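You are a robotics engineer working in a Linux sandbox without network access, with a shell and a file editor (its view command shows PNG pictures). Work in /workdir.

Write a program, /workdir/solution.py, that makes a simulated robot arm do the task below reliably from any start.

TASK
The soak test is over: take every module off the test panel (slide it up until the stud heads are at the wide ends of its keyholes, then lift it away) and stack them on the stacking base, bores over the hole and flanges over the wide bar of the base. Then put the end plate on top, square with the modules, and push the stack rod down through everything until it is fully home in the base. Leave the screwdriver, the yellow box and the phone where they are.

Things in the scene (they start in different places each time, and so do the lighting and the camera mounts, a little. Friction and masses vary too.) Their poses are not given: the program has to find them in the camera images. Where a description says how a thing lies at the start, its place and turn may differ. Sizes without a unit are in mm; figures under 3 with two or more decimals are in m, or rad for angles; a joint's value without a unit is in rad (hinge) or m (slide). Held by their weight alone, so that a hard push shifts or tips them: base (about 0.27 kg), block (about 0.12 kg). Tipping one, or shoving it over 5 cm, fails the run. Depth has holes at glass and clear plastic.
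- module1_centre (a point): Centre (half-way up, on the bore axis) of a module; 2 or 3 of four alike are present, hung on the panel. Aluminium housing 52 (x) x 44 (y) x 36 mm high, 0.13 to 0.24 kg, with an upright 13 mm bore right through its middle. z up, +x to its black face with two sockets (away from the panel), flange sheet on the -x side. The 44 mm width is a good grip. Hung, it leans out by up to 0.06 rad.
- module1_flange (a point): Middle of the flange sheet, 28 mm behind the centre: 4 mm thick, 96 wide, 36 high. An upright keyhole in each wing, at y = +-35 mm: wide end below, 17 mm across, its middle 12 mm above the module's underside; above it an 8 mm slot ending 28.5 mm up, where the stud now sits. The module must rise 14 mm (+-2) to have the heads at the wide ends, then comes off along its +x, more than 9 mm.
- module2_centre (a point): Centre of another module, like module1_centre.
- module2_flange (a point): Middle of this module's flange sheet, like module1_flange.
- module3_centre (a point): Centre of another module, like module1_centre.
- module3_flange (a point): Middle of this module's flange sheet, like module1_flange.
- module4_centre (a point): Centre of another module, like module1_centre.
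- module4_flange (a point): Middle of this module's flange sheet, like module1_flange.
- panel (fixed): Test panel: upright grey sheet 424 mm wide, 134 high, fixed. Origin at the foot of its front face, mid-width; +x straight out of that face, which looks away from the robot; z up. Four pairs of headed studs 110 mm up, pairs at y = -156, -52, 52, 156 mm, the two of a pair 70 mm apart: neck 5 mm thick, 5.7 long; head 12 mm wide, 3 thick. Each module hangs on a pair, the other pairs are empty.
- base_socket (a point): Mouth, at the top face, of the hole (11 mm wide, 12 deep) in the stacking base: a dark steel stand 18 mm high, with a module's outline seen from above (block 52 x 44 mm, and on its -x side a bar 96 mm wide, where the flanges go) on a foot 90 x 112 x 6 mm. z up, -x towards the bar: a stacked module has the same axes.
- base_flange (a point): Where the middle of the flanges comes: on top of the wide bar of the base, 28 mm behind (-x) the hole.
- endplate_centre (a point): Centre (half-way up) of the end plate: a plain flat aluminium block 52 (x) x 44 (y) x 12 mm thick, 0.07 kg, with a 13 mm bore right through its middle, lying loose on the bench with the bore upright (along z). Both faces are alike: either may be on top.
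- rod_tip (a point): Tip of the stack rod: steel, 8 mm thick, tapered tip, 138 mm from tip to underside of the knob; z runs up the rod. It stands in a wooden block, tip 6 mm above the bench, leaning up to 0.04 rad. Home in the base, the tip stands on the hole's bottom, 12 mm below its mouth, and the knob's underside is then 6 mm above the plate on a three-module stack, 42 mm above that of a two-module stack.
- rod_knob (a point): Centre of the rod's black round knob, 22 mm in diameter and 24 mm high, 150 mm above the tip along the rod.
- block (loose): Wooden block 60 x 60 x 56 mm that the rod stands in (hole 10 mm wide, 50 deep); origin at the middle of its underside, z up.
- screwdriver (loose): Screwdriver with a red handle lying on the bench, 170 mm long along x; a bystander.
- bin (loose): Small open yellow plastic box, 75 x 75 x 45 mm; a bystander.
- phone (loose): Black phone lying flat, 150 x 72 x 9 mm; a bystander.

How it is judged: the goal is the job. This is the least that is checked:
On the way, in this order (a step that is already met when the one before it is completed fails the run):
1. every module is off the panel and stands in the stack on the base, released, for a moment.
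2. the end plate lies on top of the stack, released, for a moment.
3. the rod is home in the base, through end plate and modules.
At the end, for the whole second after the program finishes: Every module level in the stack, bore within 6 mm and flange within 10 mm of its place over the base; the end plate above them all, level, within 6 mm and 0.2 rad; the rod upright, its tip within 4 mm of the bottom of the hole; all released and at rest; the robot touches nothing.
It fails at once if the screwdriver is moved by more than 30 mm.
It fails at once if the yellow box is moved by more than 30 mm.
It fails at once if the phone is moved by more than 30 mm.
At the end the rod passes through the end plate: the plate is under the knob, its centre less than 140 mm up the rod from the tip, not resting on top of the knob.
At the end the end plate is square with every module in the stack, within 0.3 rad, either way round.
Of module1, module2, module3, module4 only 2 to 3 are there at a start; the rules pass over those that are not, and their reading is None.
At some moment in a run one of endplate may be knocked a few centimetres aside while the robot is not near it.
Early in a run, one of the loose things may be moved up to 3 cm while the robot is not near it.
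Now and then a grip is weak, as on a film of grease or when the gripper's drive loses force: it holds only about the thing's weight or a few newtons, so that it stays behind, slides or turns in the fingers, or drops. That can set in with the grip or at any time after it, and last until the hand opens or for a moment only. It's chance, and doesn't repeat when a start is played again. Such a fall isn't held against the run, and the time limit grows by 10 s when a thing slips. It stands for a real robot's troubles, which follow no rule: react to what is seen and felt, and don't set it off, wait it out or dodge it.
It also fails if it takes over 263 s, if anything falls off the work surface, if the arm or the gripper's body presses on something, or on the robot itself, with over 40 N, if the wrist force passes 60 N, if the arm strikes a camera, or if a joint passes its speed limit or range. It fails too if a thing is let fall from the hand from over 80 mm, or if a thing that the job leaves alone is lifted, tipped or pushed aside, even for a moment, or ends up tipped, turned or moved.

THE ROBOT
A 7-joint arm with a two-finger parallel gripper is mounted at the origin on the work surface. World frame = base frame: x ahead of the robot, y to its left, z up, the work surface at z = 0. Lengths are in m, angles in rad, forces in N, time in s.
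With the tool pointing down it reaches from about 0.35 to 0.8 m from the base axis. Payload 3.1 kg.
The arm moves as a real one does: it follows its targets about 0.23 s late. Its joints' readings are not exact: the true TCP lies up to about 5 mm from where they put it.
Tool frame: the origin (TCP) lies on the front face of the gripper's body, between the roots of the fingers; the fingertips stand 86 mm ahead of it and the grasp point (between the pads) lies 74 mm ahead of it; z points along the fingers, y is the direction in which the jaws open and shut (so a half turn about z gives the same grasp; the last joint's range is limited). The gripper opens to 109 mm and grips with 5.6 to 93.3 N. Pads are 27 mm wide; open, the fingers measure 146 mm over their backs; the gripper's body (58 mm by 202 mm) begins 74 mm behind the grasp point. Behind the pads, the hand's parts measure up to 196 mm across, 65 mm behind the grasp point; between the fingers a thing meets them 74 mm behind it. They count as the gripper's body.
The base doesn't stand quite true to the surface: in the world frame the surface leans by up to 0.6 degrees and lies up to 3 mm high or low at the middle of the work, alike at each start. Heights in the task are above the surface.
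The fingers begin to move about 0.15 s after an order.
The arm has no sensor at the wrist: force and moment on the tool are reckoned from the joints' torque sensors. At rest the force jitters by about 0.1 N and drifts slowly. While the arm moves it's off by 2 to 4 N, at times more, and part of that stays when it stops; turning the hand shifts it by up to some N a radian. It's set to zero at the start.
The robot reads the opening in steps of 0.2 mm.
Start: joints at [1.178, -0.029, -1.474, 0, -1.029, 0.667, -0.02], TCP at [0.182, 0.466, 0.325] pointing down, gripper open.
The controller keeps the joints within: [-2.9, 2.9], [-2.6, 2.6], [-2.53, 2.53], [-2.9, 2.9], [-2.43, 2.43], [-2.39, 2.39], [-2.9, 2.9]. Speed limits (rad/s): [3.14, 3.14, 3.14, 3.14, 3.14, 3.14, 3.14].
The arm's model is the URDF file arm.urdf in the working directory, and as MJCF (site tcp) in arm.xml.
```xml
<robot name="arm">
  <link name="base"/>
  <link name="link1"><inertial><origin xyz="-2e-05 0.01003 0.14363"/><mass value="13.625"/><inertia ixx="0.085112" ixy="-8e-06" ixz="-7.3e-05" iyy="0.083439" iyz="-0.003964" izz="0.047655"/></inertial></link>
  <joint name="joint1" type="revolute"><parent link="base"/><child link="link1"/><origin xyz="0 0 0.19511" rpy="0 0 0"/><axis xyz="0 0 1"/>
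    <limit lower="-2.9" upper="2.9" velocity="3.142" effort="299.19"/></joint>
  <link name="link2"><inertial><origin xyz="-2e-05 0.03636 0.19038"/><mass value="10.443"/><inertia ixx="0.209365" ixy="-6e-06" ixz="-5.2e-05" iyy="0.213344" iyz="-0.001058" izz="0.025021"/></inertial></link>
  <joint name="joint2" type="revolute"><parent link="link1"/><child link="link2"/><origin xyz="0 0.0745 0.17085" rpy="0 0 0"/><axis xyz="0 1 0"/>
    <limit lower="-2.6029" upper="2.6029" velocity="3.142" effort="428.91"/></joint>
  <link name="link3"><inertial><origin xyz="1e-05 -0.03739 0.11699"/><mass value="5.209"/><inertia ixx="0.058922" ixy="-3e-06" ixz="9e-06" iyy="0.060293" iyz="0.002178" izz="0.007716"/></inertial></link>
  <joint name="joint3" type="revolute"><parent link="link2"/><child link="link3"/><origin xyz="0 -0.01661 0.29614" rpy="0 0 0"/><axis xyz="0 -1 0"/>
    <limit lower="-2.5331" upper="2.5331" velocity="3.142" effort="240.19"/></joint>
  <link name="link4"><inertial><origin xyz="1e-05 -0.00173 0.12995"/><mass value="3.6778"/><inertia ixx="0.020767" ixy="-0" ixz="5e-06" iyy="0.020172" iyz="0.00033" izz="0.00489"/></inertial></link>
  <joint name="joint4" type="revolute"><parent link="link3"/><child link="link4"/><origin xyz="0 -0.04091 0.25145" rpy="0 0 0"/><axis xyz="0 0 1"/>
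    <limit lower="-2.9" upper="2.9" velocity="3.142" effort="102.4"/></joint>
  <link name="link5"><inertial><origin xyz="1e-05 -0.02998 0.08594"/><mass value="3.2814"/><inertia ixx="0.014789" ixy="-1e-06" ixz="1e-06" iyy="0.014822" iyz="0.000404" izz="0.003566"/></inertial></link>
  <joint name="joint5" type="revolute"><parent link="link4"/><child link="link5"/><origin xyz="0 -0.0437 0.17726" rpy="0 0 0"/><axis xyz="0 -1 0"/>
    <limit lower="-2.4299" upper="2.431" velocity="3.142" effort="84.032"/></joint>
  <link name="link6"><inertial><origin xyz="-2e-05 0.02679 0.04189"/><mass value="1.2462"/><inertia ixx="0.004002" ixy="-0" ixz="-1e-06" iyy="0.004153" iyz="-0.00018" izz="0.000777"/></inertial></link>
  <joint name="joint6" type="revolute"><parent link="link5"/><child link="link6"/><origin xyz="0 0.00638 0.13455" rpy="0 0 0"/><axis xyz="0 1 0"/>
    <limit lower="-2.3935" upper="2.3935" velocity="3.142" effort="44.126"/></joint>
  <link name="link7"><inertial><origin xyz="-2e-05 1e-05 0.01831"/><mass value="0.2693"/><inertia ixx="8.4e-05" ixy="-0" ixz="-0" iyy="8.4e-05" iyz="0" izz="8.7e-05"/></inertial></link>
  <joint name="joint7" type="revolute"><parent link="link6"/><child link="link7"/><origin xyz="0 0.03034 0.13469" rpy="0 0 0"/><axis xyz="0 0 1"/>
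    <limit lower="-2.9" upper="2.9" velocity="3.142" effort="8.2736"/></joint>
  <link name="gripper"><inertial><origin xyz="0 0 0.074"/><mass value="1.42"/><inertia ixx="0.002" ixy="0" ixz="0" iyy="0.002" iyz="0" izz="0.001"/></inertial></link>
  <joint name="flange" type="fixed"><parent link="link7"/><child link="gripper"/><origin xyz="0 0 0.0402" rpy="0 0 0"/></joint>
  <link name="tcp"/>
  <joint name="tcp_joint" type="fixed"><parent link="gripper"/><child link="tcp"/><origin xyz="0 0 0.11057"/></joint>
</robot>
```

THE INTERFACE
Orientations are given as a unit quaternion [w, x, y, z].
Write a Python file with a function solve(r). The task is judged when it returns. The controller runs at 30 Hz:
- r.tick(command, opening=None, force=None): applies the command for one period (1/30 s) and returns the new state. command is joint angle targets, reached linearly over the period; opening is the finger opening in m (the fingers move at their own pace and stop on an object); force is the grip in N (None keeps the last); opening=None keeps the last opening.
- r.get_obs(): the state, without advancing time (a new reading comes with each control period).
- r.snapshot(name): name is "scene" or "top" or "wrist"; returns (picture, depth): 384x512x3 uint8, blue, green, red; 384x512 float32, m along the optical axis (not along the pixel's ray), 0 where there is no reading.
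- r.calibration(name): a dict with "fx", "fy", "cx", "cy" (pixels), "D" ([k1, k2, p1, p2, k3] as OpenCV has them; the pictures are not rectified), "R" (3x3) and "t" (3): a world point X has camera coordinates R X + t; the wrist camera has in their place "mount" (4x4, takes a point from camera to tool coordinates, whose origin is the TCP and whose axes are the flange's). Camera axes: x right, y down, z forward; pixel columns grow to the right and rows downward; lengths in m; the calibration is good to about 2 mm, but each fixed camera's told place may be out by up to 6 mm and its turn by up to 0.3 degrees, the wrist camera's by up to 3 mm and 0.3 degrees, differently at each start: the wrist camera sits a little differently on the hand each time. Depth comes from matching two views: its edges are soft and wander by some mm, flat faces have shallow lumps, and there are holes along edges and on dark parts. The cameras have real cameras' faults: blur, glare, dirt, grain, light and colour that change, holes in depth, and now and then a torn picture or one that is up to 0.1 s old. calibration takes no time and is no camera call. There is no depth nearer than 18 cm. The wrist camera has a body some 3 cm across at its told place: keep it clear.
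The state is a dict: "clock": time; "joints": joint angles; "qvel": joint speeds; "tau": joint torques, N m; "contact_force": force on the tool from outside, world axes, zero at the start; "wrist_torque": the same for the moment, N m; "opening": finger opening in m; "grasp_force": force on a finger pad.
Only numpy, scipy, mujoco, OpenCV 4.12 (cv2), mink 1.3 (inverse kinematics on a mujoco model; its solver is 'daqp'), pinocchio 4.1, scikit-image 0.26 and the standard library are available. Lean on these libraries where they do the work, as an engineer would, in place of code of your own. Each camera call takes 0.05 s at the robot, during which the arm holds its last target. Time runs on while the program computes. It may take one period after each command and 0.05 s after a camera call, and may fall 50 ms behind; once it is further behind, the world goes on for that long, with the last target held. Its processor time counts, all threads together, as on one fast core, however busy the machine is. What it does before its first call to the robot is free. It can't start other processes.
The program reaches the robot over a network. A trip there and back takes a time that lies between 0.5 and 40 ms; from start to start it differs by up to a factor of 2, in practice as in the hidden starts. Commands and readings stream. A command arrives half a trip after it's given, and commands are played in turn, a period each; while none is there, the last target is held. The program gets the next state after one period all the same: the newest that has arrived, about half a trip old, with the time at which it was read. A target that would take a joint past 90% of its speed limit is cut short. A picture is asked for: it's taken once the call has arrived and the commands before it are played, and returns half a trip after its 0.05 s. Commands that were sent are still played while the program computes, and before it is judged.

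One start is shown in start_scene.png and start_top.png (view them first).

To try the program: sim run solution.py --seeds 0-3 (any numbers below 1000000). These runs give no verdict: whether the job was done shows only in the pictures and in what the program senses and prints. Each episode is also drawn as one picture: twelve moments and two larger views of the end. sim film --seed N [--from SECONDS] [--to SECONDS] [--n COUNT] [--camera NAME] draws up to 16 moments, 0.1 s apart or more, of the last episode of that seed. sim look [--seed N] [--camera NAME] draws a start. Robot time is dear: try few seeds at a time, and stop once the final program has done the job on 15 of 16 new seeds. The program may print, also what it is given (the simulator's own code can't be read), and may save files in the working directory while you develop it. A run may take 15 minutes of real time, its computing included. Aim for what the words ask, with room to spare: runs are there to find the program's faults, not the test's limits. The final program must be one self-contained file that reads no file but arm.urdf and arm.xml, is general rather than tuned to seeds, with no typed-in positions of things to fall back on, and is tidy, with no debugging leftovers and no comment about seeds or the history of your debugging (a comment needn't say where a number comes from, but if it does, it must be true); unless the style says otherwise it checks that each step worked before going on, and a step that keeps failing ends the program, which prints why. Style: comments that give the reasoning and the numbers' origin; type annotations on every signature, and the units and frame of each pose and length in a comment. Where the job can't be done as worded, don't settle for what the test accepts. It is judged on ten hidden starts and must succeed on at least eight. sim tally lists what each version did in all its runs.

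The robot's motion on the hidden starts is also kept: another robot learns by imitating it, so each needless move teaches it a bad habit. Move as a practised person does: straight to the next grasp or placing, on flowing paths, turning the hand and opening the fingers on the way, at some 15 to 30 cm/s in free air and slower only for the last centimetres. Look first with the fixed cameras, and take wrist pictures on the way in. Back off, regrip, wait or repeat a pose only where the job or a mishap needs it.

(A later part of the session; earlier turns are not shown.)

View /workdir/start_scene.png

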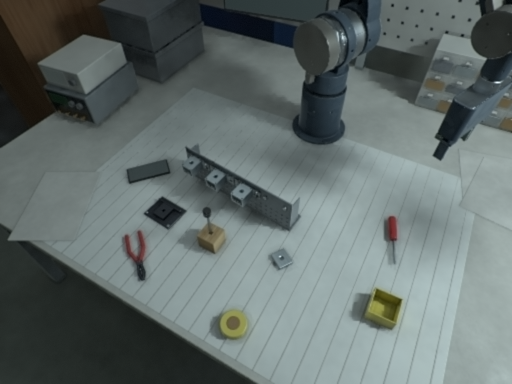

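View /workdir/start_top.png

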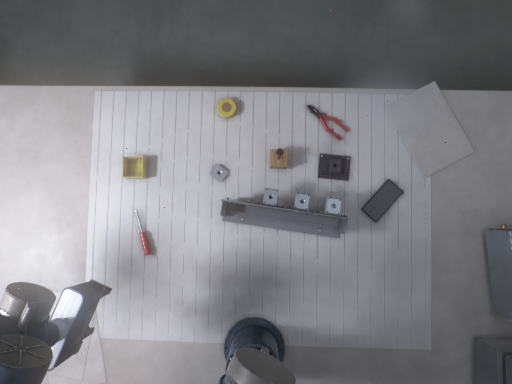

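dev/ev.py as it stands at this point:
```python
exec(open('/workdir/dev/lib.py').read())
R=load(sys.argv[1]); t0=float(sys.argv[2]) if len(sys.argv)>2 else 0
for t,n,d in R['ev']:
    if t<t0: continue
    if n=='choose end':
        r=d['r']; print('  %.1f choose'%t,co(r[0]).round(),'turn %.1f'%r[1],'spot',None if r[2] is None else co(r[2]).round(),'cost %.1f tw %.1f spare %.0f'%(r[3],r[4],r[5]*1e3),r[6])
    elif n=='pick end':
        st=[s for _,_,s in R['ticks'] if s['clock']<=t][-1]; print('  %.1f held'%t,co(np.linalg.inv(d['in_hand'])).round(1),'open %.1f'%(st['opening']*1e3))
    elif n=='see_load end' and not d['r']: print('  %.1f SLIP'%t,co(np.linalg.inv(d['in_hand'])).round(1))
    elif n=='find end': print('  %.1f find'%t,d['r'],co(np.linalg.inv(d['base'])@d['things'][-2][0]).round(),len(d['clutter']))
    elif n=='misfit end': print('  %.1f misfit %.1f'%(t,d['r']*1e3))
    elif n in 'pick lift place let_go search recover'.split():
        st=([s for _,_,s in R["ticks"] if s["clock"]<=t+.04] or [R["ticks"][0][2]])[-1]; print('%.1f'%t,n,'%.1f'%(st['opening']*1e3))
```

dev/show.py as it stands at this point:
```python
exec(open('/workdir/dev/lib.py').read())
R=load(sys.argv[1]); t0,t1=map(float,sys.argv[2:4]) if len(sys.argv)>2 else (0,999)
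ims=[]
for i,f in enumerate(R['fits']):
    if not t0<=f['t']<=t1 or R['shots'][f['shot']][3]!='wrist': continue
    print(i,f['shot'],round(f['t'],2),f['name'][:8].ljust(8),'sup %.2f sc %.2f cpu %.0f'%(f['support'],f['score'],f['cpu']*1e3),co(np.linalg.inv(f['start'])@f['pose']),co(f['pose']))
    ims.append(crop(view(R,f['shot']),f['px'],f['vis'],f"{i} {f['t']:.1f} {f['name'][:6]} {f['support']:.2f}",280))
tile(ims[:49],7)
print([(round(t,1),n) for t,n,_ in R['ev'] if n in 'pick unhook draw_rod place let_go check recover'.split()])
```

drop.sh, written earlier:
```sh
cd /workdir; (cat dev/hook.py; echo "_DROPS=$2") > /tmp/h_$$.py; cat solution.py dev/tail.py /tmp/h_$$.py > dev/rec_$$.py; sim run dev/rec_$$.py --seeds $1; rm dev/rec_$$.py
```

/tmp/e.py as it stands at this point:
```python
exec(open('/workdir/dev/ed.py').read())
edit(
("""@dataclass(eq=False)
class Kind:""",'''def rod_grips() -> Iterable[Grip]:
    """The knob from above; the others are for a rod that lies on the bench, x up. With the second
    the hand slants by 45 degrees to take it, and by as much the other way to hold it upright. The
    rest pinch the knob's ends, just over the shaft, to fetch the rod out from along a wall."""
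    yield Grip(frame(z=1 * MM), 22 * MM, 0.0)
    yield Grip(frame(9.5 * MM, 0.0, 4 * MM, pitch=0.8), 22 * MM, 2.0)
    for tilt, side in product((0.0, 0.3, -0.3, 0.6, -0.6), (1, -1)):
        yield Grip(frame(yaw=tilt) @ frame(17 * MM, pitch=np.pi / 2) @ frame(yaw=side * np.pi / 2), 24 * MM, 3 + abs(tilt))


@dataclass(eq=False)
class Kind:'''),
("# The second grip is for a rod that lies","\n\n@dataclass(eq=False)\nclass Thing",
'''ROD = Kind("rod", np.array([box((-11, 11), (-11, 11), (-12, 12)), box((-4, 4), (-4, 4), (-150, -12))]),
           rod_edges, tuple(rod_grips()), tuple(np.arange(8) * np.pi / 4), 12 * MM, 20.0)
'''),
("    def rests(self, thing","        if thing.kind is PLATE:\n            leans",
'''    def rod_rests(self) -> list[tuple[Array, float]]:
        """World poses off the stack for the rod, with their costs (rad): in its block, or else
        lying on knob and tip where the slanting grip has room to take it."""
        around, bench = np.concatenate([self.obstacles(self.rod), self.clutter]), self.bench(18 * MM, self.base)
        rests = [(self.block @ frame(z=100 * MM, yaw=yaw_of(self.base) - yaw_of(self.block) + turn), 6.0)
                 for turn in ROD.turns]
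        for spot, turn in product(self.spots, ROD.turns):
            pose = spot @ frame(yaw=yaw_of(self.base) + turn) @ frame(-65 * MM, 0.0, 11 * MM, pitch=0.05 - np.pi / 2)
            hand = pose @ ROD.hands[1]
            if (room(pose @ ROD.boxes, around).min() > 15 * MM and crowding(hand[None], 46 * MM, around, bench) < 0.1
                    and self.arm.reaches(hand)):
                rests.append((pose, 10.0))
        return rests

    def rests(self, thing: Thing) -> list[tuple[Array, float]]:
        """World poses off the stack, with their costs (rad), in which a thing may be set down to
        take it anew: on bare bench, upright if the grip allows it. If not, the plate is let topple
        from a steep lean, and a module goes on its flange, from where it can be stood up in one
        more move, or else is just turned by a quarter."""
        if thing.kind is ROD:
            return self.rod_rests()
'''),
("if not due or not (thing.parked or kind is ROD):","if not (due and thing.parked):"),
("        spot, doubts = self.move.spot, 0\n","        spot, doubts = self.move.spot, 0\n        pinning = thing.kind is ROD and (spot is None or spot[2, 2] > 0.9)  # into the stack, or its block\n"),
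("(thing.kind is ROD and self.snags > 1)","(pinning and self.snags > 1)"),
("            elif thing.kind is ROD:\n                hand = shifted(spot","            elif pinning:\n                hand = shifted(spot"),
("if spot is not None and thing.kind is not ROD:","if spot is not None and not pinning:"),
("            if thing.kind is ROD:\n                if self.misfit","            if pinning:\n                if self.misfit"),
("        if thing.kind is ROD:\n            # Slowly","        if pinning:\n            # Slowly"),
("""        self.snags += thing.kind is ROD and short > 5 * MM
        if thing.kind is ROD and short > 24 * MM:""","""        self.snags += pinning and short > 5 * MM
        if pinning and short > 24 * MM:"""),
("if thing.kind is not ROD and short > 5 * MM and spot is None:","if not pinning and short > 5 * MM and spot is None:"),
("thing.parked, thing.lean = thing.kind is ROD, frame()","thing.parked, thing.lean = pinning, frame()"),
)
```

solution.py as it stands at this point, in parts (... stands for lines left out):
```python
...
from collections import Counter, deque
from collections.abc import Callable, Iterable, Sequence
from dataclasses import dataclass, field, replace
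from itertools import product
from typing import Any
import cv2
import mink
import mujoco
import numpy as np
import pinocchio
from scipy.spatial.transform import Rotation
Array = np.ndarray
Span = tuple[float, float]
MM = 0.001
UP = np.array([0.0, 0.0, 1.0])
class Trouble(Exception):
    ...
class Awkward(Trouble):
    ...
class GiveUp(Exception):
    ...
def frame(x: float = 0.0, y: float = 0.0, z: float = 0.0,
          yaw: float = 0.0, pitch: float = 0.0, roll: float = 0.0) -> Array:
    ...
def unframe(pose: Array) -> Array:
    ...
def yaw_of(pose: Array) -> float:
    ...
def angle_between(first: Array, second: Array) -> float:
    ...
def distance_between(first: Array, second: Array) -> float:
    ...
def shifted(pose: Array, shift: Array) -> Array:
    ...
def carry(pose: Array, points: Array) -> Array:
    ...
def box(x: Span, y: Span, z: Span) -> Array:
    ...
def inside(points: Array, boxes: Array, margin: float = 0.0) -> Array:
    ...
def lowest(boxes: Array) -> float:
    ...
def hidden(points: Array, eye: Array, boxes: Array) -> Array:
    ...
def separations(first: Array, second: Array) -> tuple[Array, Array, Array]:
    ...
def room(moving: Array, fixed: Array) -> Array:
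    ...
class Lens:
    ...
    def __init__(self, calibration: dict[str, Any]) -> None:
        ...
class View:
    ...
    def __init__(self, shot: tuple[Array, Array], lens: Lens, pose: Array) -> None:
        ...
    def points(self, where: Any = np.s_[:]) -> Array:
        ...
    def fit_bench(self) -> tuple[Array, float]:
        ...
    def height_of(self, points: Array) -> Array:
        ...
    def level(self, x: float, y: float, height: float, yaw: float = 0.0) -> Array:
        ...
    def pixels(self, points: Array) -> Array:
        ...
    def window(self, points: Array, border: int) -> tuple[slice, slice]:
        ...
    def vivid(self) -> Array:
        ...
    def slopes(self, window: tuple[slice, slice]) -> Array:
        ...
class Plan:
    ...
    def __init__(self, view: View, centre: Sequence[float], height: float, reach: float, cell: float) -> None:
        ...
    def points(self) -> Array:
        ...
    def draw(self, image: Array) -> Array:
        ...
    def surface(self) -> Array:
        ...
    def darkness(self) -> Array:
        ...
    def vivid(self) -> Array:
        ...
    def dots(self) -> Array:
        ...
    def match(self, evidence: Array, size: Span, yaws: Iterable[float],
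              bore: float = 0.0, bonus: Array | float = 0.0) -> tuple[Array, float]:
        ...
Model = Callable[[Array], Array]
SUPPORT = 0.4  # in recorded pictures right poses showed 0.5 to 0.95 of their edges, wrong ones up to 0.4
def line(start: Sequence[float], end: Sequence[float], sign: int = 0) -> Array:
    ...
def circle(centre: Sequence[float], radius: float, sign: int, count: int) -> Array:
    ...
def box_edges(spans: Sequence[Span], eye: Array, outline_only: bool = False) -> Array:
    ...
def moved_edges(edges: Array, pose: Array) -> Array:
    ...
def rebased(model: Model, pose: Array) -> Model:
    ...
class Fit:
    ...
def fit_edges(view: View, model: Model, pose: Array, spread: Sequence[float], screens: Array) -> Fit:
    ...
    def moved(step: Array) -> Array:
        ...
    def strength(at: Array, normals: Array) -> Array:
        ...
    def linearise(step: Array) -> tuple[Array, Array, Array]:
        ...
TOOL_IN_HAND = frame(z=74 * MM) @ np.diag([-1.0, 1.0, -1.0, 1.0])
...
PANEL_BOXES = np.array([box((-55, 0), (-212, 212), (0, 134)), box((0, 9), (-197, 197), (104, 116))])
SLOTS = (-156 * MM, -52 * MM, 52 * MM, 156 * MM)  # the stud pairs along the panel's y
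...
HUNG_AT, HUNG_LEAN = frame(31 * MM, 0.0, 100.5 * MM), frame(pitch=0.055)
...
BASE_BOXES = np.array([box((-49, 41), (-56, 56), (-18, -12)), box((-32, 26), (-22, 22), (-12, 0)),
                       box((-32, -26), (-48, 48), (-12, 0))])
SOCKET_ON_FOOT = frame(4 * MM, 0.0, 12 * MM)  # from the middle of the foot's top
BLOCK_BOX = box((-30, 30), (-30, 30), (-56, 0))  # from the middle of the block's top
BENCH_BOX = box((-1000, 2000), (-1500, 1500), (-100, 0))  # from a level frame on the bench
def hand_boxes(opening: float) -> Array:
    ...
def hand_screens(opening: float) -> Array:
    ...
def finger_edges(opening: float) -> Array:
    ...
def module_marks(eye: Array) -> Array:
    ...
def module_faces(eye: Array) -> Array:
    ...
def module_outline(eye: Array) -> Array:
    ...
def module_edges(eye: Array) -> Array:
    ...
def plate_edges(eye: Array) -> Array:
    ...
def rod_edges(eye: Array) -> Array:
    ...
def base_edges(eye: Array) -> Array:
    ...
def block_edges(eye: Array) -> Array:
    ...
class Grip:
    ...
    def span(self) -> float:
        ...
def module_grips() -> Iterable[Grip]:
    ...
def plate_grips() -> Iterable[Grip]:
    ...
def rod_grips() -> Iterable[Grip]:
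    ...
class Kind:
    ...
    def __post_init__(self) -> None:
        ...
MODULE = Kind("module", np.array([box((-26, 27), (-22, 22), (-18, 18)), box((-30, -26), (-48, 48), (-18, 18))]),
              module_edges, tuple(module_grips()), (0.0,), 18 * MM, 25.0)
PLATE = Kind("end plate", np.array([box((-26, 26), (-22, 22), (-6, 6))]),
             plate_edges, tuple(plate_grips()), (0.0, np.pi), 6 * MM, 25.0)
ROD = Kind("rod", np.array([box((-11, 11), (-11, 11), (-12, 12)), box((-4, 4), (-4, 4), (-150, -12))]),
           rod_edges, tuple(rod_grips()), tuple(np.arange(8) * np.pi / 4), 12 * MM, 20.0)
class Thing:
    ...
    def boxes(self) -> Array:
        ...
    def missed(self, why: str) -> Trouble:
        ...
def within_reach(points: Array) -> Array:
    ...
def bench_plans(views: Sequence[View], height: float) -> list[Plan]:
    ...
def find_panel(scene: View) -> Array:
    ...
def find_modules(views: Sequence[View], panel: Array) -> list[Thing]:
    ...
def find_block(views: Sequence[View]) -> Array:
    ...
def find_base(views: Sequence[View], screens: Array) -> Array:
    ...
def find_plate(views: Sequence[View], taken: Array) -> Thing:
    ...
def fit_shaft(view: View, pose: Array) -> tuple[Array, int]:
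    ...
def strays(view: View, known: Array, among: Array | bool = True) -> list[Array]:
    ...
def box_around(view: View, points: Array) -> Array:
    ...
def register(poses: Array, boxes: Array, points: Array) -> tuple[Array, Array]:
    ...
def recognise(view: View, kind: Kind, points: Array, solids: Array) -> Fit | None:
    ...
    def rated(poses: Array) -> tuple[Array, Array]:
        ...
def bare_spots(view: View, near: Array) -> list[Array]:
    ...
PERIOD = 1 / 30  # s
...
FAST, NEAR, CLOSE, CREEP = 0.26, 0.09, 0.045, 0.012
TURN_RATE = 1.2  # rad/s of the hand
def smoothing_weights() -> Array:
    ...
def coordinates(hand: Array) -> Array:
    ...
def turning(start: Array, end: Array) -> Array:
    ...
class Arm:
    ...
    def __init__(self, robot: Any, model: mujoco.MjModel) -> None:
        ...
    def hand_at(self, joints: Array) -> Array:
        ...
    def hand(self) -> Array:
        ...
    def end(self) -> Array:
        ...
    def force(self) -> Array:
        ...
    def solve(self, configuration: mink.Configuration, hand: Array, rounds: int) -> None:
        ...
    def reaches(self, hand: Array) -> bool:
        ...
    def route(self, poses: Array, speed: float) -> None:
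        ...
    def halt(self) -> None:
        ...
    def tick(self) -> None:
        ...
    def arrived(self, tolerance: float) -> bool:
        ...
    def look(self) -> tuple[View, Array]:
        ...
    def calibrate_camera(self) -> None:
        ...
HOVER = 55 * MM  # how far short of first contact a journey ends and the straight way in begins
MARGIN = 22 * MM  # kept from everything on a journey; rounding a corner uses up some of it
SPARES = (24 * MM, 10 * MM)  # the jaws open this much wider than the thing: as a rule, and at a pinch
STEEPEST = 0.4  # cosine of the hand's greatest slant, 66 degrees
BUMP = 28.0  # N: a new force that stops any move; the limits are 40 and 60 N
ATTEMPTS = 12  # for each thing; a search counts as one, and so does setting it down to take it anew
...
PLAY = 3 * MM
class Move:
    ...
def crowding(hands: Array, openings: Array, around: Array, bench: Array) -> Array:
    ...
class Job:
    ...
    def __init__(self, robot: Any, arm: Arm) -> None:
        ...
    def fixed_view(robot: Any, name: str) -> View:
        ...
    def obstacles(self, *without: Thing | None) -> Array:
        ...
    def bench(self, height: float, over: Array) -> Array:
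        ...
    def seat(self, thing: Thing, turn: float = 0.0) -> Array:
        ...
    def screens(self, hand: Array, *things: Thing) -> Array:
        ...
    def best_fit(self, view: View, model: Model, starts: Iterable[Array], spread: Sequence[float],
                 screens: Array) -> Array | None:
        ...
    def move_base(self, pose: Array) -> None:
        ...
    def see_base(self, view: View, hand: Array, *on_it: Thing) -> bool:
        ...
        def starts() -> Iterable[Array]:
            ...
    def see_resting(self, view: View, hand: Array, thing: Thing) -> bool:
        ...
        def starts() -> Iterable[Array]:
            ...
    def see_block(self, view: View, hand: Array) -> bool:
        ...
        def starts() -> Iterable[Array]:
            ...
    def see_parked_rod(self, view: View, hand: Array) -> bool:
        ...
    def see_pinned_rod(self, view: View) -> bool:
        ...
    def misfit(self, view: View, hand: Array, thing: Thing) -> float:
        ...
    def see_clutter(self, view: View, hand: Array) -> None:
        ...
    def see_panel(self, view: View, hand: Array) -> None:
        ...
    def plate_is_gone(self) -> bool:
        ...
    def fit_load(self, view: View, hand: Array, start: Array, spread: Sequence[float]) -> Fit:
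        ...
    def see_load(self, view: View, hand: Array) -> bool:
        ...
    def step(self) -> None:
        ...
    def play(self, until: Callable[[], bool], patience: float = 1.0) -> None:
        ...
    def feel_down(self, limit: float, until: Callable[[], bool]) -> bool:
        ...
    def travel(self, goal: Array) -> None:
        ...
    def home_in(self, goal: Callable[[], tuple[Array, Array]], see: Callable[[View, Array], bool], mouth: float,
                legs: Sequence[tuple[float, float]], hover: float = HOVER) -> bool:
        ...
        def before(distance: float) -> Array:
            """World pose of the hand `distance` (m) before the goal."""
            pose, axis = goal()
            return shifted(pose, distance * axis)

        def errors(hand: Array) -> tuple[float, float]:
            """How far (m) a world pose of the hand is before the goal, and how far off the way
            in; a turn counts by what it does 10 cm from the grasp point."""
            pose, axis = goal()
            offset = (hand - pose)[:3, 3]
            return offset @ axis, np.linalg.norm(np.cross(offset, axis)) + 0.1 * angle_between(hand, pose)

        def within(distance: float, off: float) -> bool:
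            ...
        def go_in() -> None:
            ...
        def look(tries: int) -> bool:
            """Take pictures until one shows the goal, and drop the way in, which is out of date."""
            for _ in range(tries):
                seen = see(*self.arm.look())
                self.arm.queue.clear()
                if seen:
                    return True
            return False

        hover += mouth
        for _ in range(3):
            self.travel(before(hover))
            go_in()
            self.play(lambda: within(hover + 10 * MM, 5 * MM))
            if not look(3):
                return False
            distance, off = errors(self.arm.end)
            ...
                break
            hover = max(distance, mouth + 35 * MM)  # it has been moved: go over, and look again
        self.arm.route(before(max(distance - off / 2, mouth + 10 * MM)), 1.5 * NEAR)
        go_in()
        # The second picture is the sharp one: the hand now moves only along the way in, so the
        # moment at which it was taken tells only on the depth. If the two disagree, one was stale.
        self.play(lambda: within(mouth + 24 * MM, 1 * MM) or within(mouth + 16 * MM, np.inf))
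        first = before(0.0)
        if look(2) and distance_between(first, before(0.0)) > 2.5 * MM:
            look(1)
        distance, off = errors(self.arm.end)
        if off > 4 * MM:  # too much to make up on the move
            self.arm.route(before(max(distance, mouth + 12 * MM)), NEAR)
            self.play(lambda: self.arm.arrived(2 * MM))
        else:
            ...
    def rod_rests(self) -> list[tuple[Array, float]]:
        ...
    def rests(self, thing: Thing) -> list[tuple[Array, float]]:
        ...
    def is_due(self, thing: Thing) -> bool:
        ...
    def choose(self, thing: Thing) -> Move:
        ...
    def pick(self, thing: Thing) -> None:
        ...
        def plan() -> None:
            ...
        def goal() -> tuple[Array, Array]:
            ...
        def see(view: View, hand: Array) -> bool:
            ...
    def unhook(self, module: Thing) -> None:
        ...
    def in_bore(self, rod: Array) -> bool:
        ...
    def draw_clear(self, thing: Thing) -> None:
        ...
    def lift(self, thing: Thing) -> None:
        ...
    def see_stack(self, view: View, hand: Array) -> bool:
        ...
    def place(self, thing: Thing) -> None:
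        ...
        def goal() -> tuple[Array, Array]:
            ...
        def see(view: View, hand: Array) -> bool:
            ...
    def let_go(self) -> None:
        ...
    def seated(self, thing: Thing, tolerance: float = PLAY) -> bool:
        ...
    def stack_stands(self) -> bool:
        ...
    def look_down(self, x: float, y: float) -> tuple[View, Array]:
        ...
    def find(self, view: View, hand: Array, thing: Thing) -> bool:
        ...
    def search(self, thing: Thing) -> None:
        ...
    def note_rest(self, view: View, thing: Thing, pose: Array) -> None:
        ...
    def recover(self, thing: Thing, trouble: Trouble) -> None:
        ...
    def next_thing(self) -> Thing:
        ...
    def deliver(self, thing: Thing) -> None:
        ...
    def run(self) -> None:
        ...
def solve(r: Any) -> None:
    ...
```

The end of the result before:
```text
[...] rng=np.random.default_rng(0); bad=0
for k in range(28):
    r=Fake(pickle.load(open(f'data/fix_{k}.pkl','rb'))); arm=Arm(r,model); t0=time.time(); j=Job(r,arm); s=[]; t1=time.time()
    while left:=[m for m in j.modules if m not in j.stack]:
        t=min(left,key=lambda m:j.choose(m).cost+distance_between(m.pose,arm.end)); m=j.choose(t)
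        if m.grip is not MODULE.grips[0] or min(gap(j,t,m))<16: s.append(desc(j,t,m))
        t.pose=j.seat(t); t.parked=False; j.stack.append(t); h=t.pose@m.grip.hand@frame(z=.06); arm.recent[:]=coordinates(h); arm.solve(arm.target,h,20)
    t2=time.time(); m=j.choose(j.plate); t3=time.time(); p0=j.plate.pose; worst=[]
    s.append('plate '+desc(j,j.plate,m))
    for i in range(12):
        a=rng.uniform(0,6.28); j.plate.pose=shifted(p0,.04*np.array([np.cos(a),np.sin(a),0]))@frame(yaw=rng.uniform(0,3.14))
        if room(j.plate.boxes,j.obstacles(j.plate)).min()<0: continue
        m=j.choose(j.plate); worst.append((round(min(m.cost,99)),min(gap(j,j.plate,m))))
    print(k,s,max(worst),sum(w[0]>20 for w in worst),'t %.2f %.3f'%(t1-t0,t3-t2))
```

```bash
cd /workdir && bash dev/drop.sh 0 "[('place',4,0.6)]"
```

```text
seed 0: ran (46.17 s, 0.7 s of it while the program computed)
  peaks (forces smoothed over 0.04 s; joint_speed as a share of its limit): {'wrist_N': 14.75, 'joint_speed': 0.5}
  printed:
    module: the hand bumped into something
    module: 0.8 mm from its seat
    module: 1.2 mm from its seat
    INDUCED place 4 23.1
    end plate: it slipped out of the fingers
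    end plate: found 9 mm up, tilted by 0.10 rad
    module: 0.9 mm from its seat
    end plate: 0.0 mm from its seat
    rod: 0.1 mm from its seat
    end plate: 1.6 mm from its seat
    done: the stack is built and the rod is home
    record 27 t 44.7
seed 0 drawn, picture: /workdir/pics/film_60_0.png
1 run
```

```bash
cd /workdir && python3 dev/ev.py 27 | head -40; cat dev/tr.py
```

```text
  0.0 choose [ 0.  0.  2.  0. -0.  0.] turn 0.0 spot None cost 1.4 tw 0.0 spare 24 False
  0.0 choose [ 0.  0.  2.  0. -0.  0.] turn 0.0 spot None cost 1.4 tw 0.0 spare 24 False
0.0 pick 109.4
  0.0 choose [ 0.  0.  2.  0. -0.  0.] turn 0.0 spot None cost 1.4 tw 0.0 spare 24 False
  2.9 choose [ 0.  0.  2.  0. -0.  0.] turn 0.0 spot None cost 0.1 tw 0.0 spare 24 False
  4.2 held [ 0.9  0.  -0.4  0.  -1.3  0. ] open 43.9
4.2 lift 43.9
5.3 place 43.9
8.3 recover 43.9
8.3 lift 43.9
10.1 place 43.9
12.4 let_go 43.9
  13.1 misfit 0.8
13.1 pick 68.1
  13.1 choose [ 0.  0.  2.  0. -0.  0.] turn 0.0 spot None cost 0.1 tw 0.0 spare 24 False
  14.4 choose [ 0.  0.  2.  0. -0.  0.] turn 0.0 spot None cost 0.1 tw 0.0 spare 24 False
  15.7 held [ 0.8  0.   2.5  0.  -1.6  0. ] open 43.9
15.7 lift 43.9
16.8 place 43.9
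19.1 let_go 43.9
  19.8 misfit 1.2
19.8 pick 68.1
  19.8 choose [ 0.  0.  8.  0. -0.  0.] turn 0.0 spot None cost 1.4 tw 0.0 spare 24 False
  21.0 choose [ 0.  0.  8.  0. -0.  0.] turn 0.0 spot None cost 0.7 tw 0.0 spare 24 False
  22.4 held [ 0.2  0.   8.3  0.  -0.3  0. ] open 43.8
22.4 lift 43.8
22.4 place 43.8
23.7 recover 29.1
23.7 let_go 29.1
24.5 search 68.1
  25.3 find True [   39.    72.    -9. -2894.    -5.   102.] 2
  25.8 misfit 0.9
  25.8 choose [   0.    0.   10. 1371. -150.   -0.] turn 3.1 spot None cost 3.9 tw -0.2 spare 24 False
25.8 pick 99.9
  25.8 choose [   0.    0.   10. 1371. -150.   -0.] turn 3.1 spot None cost 3.9 tw -0.2 spare 24 False
  29.3 held [   0.    -0.3    9.3 1351.4 -146.5   32.5] open 57.0
29.3 lift 57.0
29.3 place 57.0
31.8 let_go 57.0
  32.6 misfit 0.0
exec(open('/workdir/dev/lib.py').read())
R=load(sys.argv[1]); t0,t1=map(float,sys.argv[2:4]); n=int(sys.argv[4]) if len(sys.argv)>4 else 1
m=mujoco.MjModel.from_xml_path('arm.xml'); c=mink.Configuration(m)
def H(q): c.update(q); return c.get_transform_frame_to_world("tcp","site").as_matrix()@np.linalg.inv(TOOL_IN_HAND)
np.set_printoptions(precision=1)
last=t0
for q,o,s in R['ticks'][::n]:
    if t0<=s['clock']<=t1:
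        ev=[e for t,e,_ in R['ev'] if last<t<=s['clock']]; last=s['clock']
        print('%.2f'%s['clock'],co(H(q))[:3],co(H(s['joints'])),s['contact_force'],'%.1f %.1f %.0f'%(o*1e3,s['opening']*1e3,s['grasp_force']),*ev)
```

```bash
cd /workdir && python3 dev/tr.py 27 7.0 8.6; python3 dev/show.py 27 6.0 8.0; python3 - <<'EOF'
exec(open('/workdir/dev/lib.py').read())
R=load(27)
T=np.array([s['clock'] for _,_,s in R['ticks']]); V=np.array([np.abs(s['qvel']).max() for _,_,s in R['ticks']])
i=V.argmax(); print(T[i],R['ticks'][i][2]['qvel'])
EOF
```

View /workdir/pics/film_60_0.png

```text
7.00 [ 552.8 -192.    57.9] [ 552.6 -190.6   73.4  -83.6    2.     8.9] [ 5.6 -6.4 -1.7] 0.0 43.9 25
7.03 [ 552.9 -192.1   56.3] [ 553.1 -190.8   71.5  -83.     0.8    8.7] [ 6.  -7.3 -1.7] 0.0 43.9 25
7.07 [ 553.  -192.9   54.9] [ 553.7 -191.    69.6  -82.5   -0.5    8.3] [ 5.9 -7.  -1.1] 0.0 43.9 25
7.10 [ 553.1 -194.3   53.6] [ 554.1 -191.2   67.6  -82.    -1.5    8.2] [ 6.  -6.6 -1. ] 0.0 43.9 25
7.13 [ 553.4 -195.9   52. ] [ 554.1 -191.2   65.5  -81.1   -1.5    8.5] [ 6.  -6.5 -1. ] 0.0 43.9 25
7.17 [ 553.6 -197.5   50. ] [ 553.9 -191.4   63.4  -79.9   -0.8    9.1] [ 6.2 -6.2 -0.6] 0.0 43.9 25
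7.20 [ 553.7 -198.5   47.8] [ 553.7 -191.7   61.3  -78.3    0.2   10.2] [ 6.3 -5.5 -1.1] 0.0 43.9 25
7.23 [ 553.7 -198.8   45.6] [ 553.6 -192.4   59.2  -76.6    0.9   11.1] [ 6.9 -5.7 -0.9] 0.0 43.9 25
7.27 [ 553.7 -198.5   43.8] [ 553.3 -193.3   56.9  -75.     2.    12.1] [ 6.5 -5.9 -1.2] 0.0 43.9 25
7.30 [ 553.6 -197.9   42.3] [ 553.1 -194.3   54.6  -73.7    3.    13.1] [ 7.  -7.  -1.7] 0.0 43.9 25
7.33 [ 553.5 -197.4   41. ] [ 552.9 -195.4   52.3  -72.8    3.9   14. ] [ 6.6 -7.3 -2. ] 0.0 43.9 25
7.37 [ 553.5 -197.2   39.9] [ 552.7 -196.2   50.1  -72.3    4.6   14.6] [ 6.6 -7.4 -1.8] 0.0 43.9 25
7.40 [ 553.5 -197.2   38.6] [ 552.7 -196.7   48.1  -71.7    5.1   15.1] [ 6.9 -7.8 -1.6] 0.0 43.9 25
7.43 [ 553.5 -197.2   37.3] [ 552.6 -196.9   46.4  -71.2    5.4   15.5] [ 6.9 -7.8 -2. ] 0.0 43.9 25
7.47 [ 553.5 -197.1   35.8] [ 552.8 -196.9   44.9  -70.7    5.4   15.9] [ 6.9 -7.8 -2.2] 0.0 43.9 25
7.50 [ 553.5 -197.1   34.4] [ 553.1 -197.    43.7  -70.2    4.9   16. ] [ 7.  -7.5 -1.7] 0.0 43.9 25 see_load
7.58 [ 553.5 -197.1   32.9] [ 554.6 -197.5   41.2  -69.3    1.9   15.3] [ 7.9 -7.2 -1.4] 0.0 43.9 25 see_load end see_base
7.62 [ 553.5 -197.1   31.5] [ 554.7 -197.5   40.1  -69.2    1.5   15.2] [ 7.9 -7.1 -1.3] 0.0 43.9 25 see_base end see_load
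7.70 [ 553.5 -197.    30.1] [ 554.2 -197.3   37.   -68.9    2.8   15.7] [ 7.7 -7.  -1.7] 0.0 43.9 25 see_load end see_base
7.73 [ 553.5 -197.    28.7] [ 553.9 -197.2   35.8  -68.8    3.3   15.9] [ 7.8 -6.6 -2. ] 0.0 43.9 25
7.77 [ 553.5 -197.    27.7] [ 553.7 -197.1   34.7  -68.8    3.6   16. ] [ 7.9 -6.7 -1.9] 0.0 43.9 25 see_base end
7.80 [ 553.5 -197.    27.1] [ 553.7 -197.1   33.7  -68.8    3.7   16. ] [ 7.9 -6.5 -1.9] 0.0 43.9 25
7.83 [ 553.5 -196.9   27.1] [ 553.7 -197.1   32.9  -69.3    3.7   16.1] [ 6.  -7.7 31.2] 0.0 43.9 25
7.87 [ 553.7 -197.1   32.9] [ 554.5 -197.6   32.9  -68.8    1.8   15.1] [ 8.  -8.3  3.9] 0.0 43.9 25
7.90 [ 553.7 -197.1   33. ] [ 554.7 -197.6   32.9  -68.8    1.9   15.3] [ 5.3 -6.8 20.7] 0.0 43.9 25
7.93 [ 553.7 -197.1   33.4] [ 554.7 -197.6   32.9  -68.8    1.8   15.2] [ 5.8 -6.9 16.3] 0.0 43.9 25
7.97 [ 553.7 -197.1   34.2] [ 554.7 -197.6   32.9  -68.7    1.9   15.2] [ 5.4 -7.2 14.6] 0.0 43.9 25
8.00 [ 553.7 -197.1   35.2] [ 554.7 -197.6   32.9  -68.8    1.9   15.3] [ 5.6 -6.6 13.7] 0.0 43.9 25
8.03 [ 553.6 -197.1   36.4] [ 554.7 -197.6   32.9  -68.8    2.    15.3] [ 5.4 -6.8 12.7] 0.0 43.9 25
8.07 [ 553.6 -197.2   37.3] [ 554.7 -197.6   32.9  -68.7    1.8   15.2] [ 6.  -7.2  9.5] 0.0 43.9 25
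8.10 [ 553.6 -197.2   37.8] [ 554.7 -197.6   33.   -68.8    1.6   15.2] [ 7.3 -7.2  5.2] 0.0 43.9 25
8.13 [ 553.6 -197.2   37.9] [ 554.7 -197.6   33.   -68.7    1.4   15.2] [ 8.4 -7.5  0.5] 0.0 43.9 25
8.17 [ 553.6 -197.2   37.6] [ 554.4 -197.4   33.   -68.7    1.8   15.5] [ 8.3 -7.  -2. ] 0.0 43.9 25
8.20 [ 553.6 -197.2   37.2] [ 553.8 -197.    33.2  -68.6    3.1   15.9] [ 8.2 -6.9 -2.3] 0.0 43.9 25
8.23 [ 553.6 -197.2   37. ] [ 553.3 -196.8   33.5  -68.5    4.4   16.4] [ 7.6 -6.8 -2.1] 0.0 43.9 25
8.27 [ 553.6 -197.2   36.9] [ 553.  -196.8   34.   -68.6    5.    16.5] [ 7.2 -6.8 -2.2] 0.0 43.9 25
8.30 [ 553.6 -197.2   36.9] [ 553.1 -196.9   34.6  -68.7    4.7   16.3] [ 7.6 -7.1 -2.2] 0.0 43.9 25
8.33 [ 553.6 -197.2   36.9] [ 553.5 -197.    35.2  -68.6    3.9   16.1] [ 7.7 -7.6 -1.8] 0.0 43.9 25 recover lift lift end
8.37 [ 553.6 -197.2   36.9] [ 553.9 -197.1   35.7  -68.6    3.1   15.9] [ 7.7 -7.4 -2. ] 0.0 43.9 25
8.40 [ 553.6 -197.2   37.2] [ 554.  -197.1   36.   -68.6    2.8   15.8] [ 7.5 -7.3 -2. ] 0.0 43.9 25
8.43 [ 553.6 -197.2   38.2] [ 554.  -197.2   36.2  -68.7    2.9   15.8] [ 7.3 -7.4 -1.9] 0.0 43.9 25
8.47 [ 553.6 -197.2   40.4] [ 553.9 -197.2   36.4  -68.8    3.2   15.9] [ 7.4 -7.3 -2. ] 0.0 43.9 25
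8.50 [ 553.6 -197.2   43.7] [ 553.6 -197.1   36.5  -68.9    3.7   16.1] [ 7.9 -7.1 -2.4] 0.0 43.9 25
8.53 [ 553.4 -197.1   48.3] [ 553.3 -197.    36.8  -69.     4.4   16.3] [ 7.8 -7.  -2.7] 0.0 43.9 25
8.57 [ 552.7 -197.1   54.3] [ 552.9 -196.8   37.3  -69.1    5.4   16.7] [ 7.8 -7.1 -3. ] 0.0 43.9 25
8.60 [ 551.1 -196.9   61.6] [ 552.4 -196.7   38.4  -69.2    6.5   17. ] [ 7.8 -7.5 -3.7] 0.0 43.9 25
16 9 6.93 <lambda> sup 0.74 sc 0.65 cpu 11 [ 0.07  0.08  0.    0.   -0.    0.  ] [ 551.75 -189.28   87.13  -87.94    4.05    8.17]
17 9 6.97 base_edg sup 0.84 sc 0.79 cpu 24 [ 0.72 -5.05 -0.73 15.01 -0.   -0.  ] [ 552.16 -196.61    2.01  -68.84    5.18   16.11]
18 10 7.58 <lambda> sup 0.74 sc 0.66 cpu 12 [ 0.09  0.15 -0.    0.    0.    0.  ] [ 553.22 -196.87   43.7   -70.17    4.86   16.02]
19 10 7.62 base_edg sup 0.81 sc 0.74 cpu 23 [ 0.13  5.1  -1.18 -3.67  0.    0.  ] [ 552.89 -191.46   14.3   -72.45    3.69   15.53]
20 11 7.7 <lambda> sup 0.74 sc 0.67 cpu 16 [0.08 0.17 0.   0.   0.   0.  ] [ 554.84 -197.38   40.07  -69.15    1.53   15.21]
21 11 7.73 base_edg sup 0.64 sc 0.72 cpu 22 [-0.1  -0.14 -1.13 -1.79  0.    0.  ] [ 553.31 -191.53   13.26  -74.19    3.45   15.39]
22 11 7.77 base_edg sup 0.62 sc 0.70 cpu 23 [-4.1   0.04 -1.12 -2.03  0.    0.  ] [ 553.35 -191.55   13.27  -74.44    3.45   15.38]
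[(0.0, 'pick'), (4.2, 'lift'), (5.3, 'place'), (8.3, 'lift'), (10.1, 'place'), (12.4, 'let_go'), (13.0, 'seated'), (13.1, 'pick'), (15.7, 'lift'), (16.8, 'place'), (19.1, 'let_go'), (19.7, 'seated'), (19.8, 'pick'), (22.4, 'lift'), (22.4, 'place'), (23.7, 'let_go'), (24.5, 'search'), (25.3, 'seated'), (25.8, 'pick'), (29.3, 'lift'), (29.3, 'place'), (31.8, 'let_go'), (32.4, 'seated'), (32.6, 'pick'), (36.7, 'lift'), (37.3, 'place'), (43.7, 'let_go'), (44.3, 'seated'), (44.4, 'seated')]
27.05 [ 0.35  0.39  0.18 -0.29  0.12 -0.    1.58]
```

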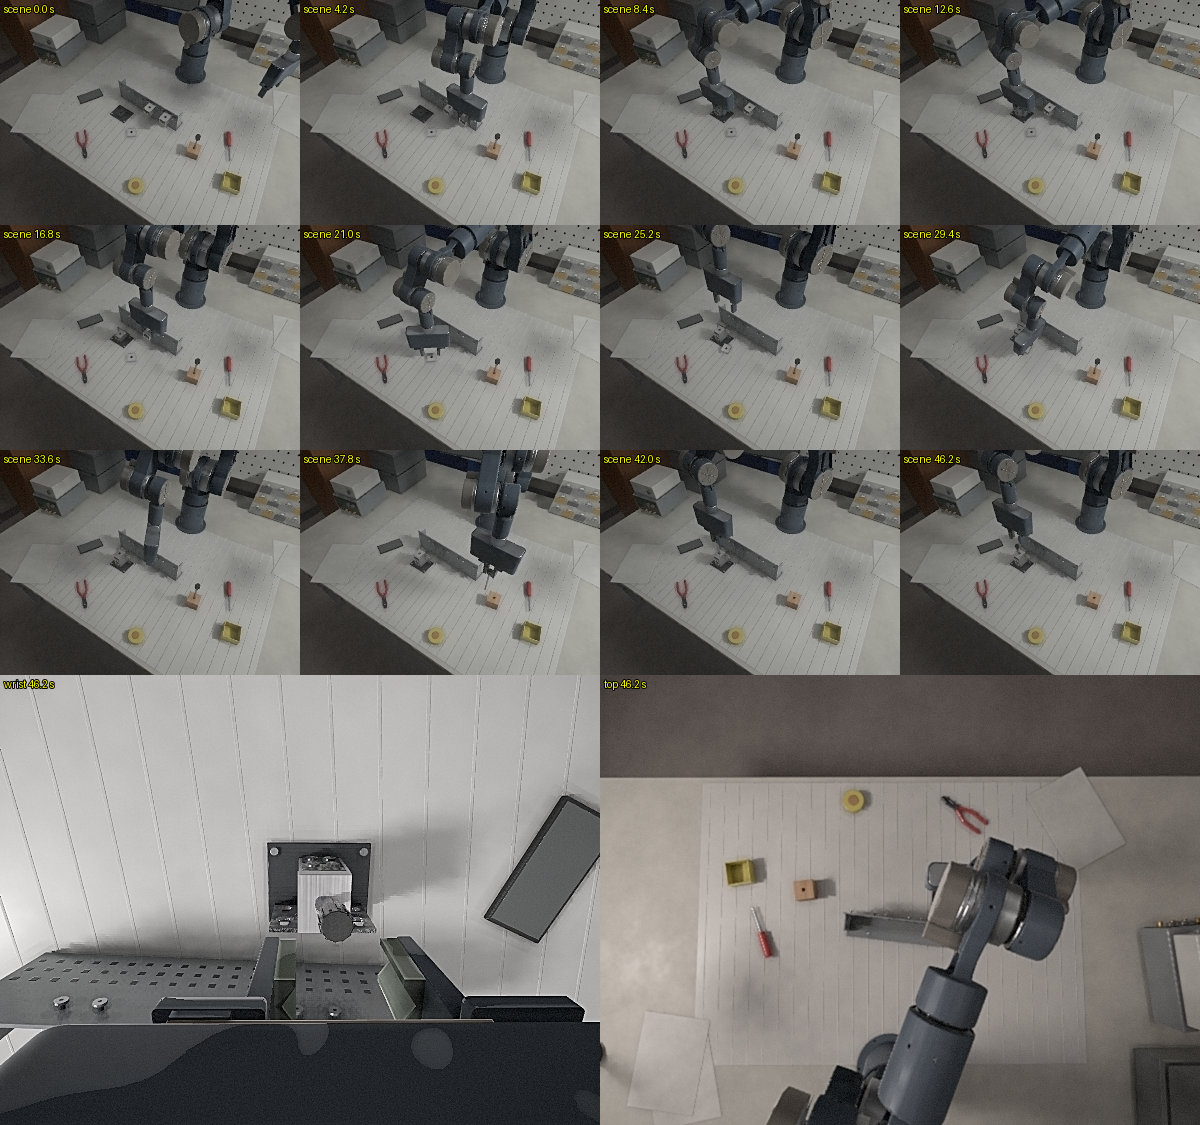

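```bash
cd /workdir && cat > /tmp/e.py <<'EOF'
exec(open('/workdir/dev/ed.py').read())
edit(
("            return shifted(pose, distance * axis)\n","            return shifted(pose, (distance + shy) * axis)\n"),
("            return offset @ axis, np.linalg","            return offset @ axis - shy, np.linalg"),
("        hover += mouth\n","        hover, shy = hover + mouth, 0.0\n"),
("""            if not look(3):
                return False
""","""            expected = goal()[0]
            if not look(3):
                return False
            # On the way down a stale picture makes the goal look lower, so stay shy of it by that much.
            shy = np.clip((expected - goal()[0])[2, 3], 0.0, 15 * MM)
"""),
("""        first = before(0.0)
        if look(2) and distance_between(first, before(0.0)) > 2.5 * MM:""","""        first, shy = goal()[0], 0.0
        if look(2) and distance_between(first, goal()[0]) > 2.5 * MM:"""),
)
EOF
python3 /tmp/e.py && cat >> dev/tail.py <<'EOF'
_pl=Job.place
def _place(self,thing):
    _REC['ev'].append((_clock[0],'carry '+thing.kind.name,None)); return _pl(self,thing)
Job.place=_place
EOF
bash dev/drop.sh 0 "[('carry rod',1,0.6)]"
```

```text
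seed 0: ran (40.23 s, 1.57 s of it while the program computed)
  peaks (forces smoothed over 0.04 s; joint_speed as a share of its limit): {'wrist_N': 10.84, 'joint_speed': 0.23}
  printed:
    module: 0.5 mm from its seat
    module: 0.8 mm from its seat
    end plate: 1.3 mm from its seat
    INDUCED carry rod 1 27.3
    rod: it slipped out of the fingers
    rod: found 8 mm up, tilted by 1.50 rad
    rod: the hand has no room to take it and put it down
    rod: found 10 mm up, tilted by 1.53 rad
    rod: the hand has no room to take it and put it down
    rod: found 11 mm up, tilted by 1.52 rad
    rod: the hand has no room to take it and put it down
    rod: found 11 mm up, tilted by 1.53 rad
    rod: the hand has no room to take it and put it down
    rod: found 10 mm up, tilted by 1.54 rad
    rod: the hand has no room to take it and put it down
    rod: found 10 mm up, tilted by 1.54 rad
    giving up: the rod could not be stacked in 12 tries
    record 28 t 38.6
seed 0 drawn, picture: /workdir/pics/film_61_0.png
1 run
```

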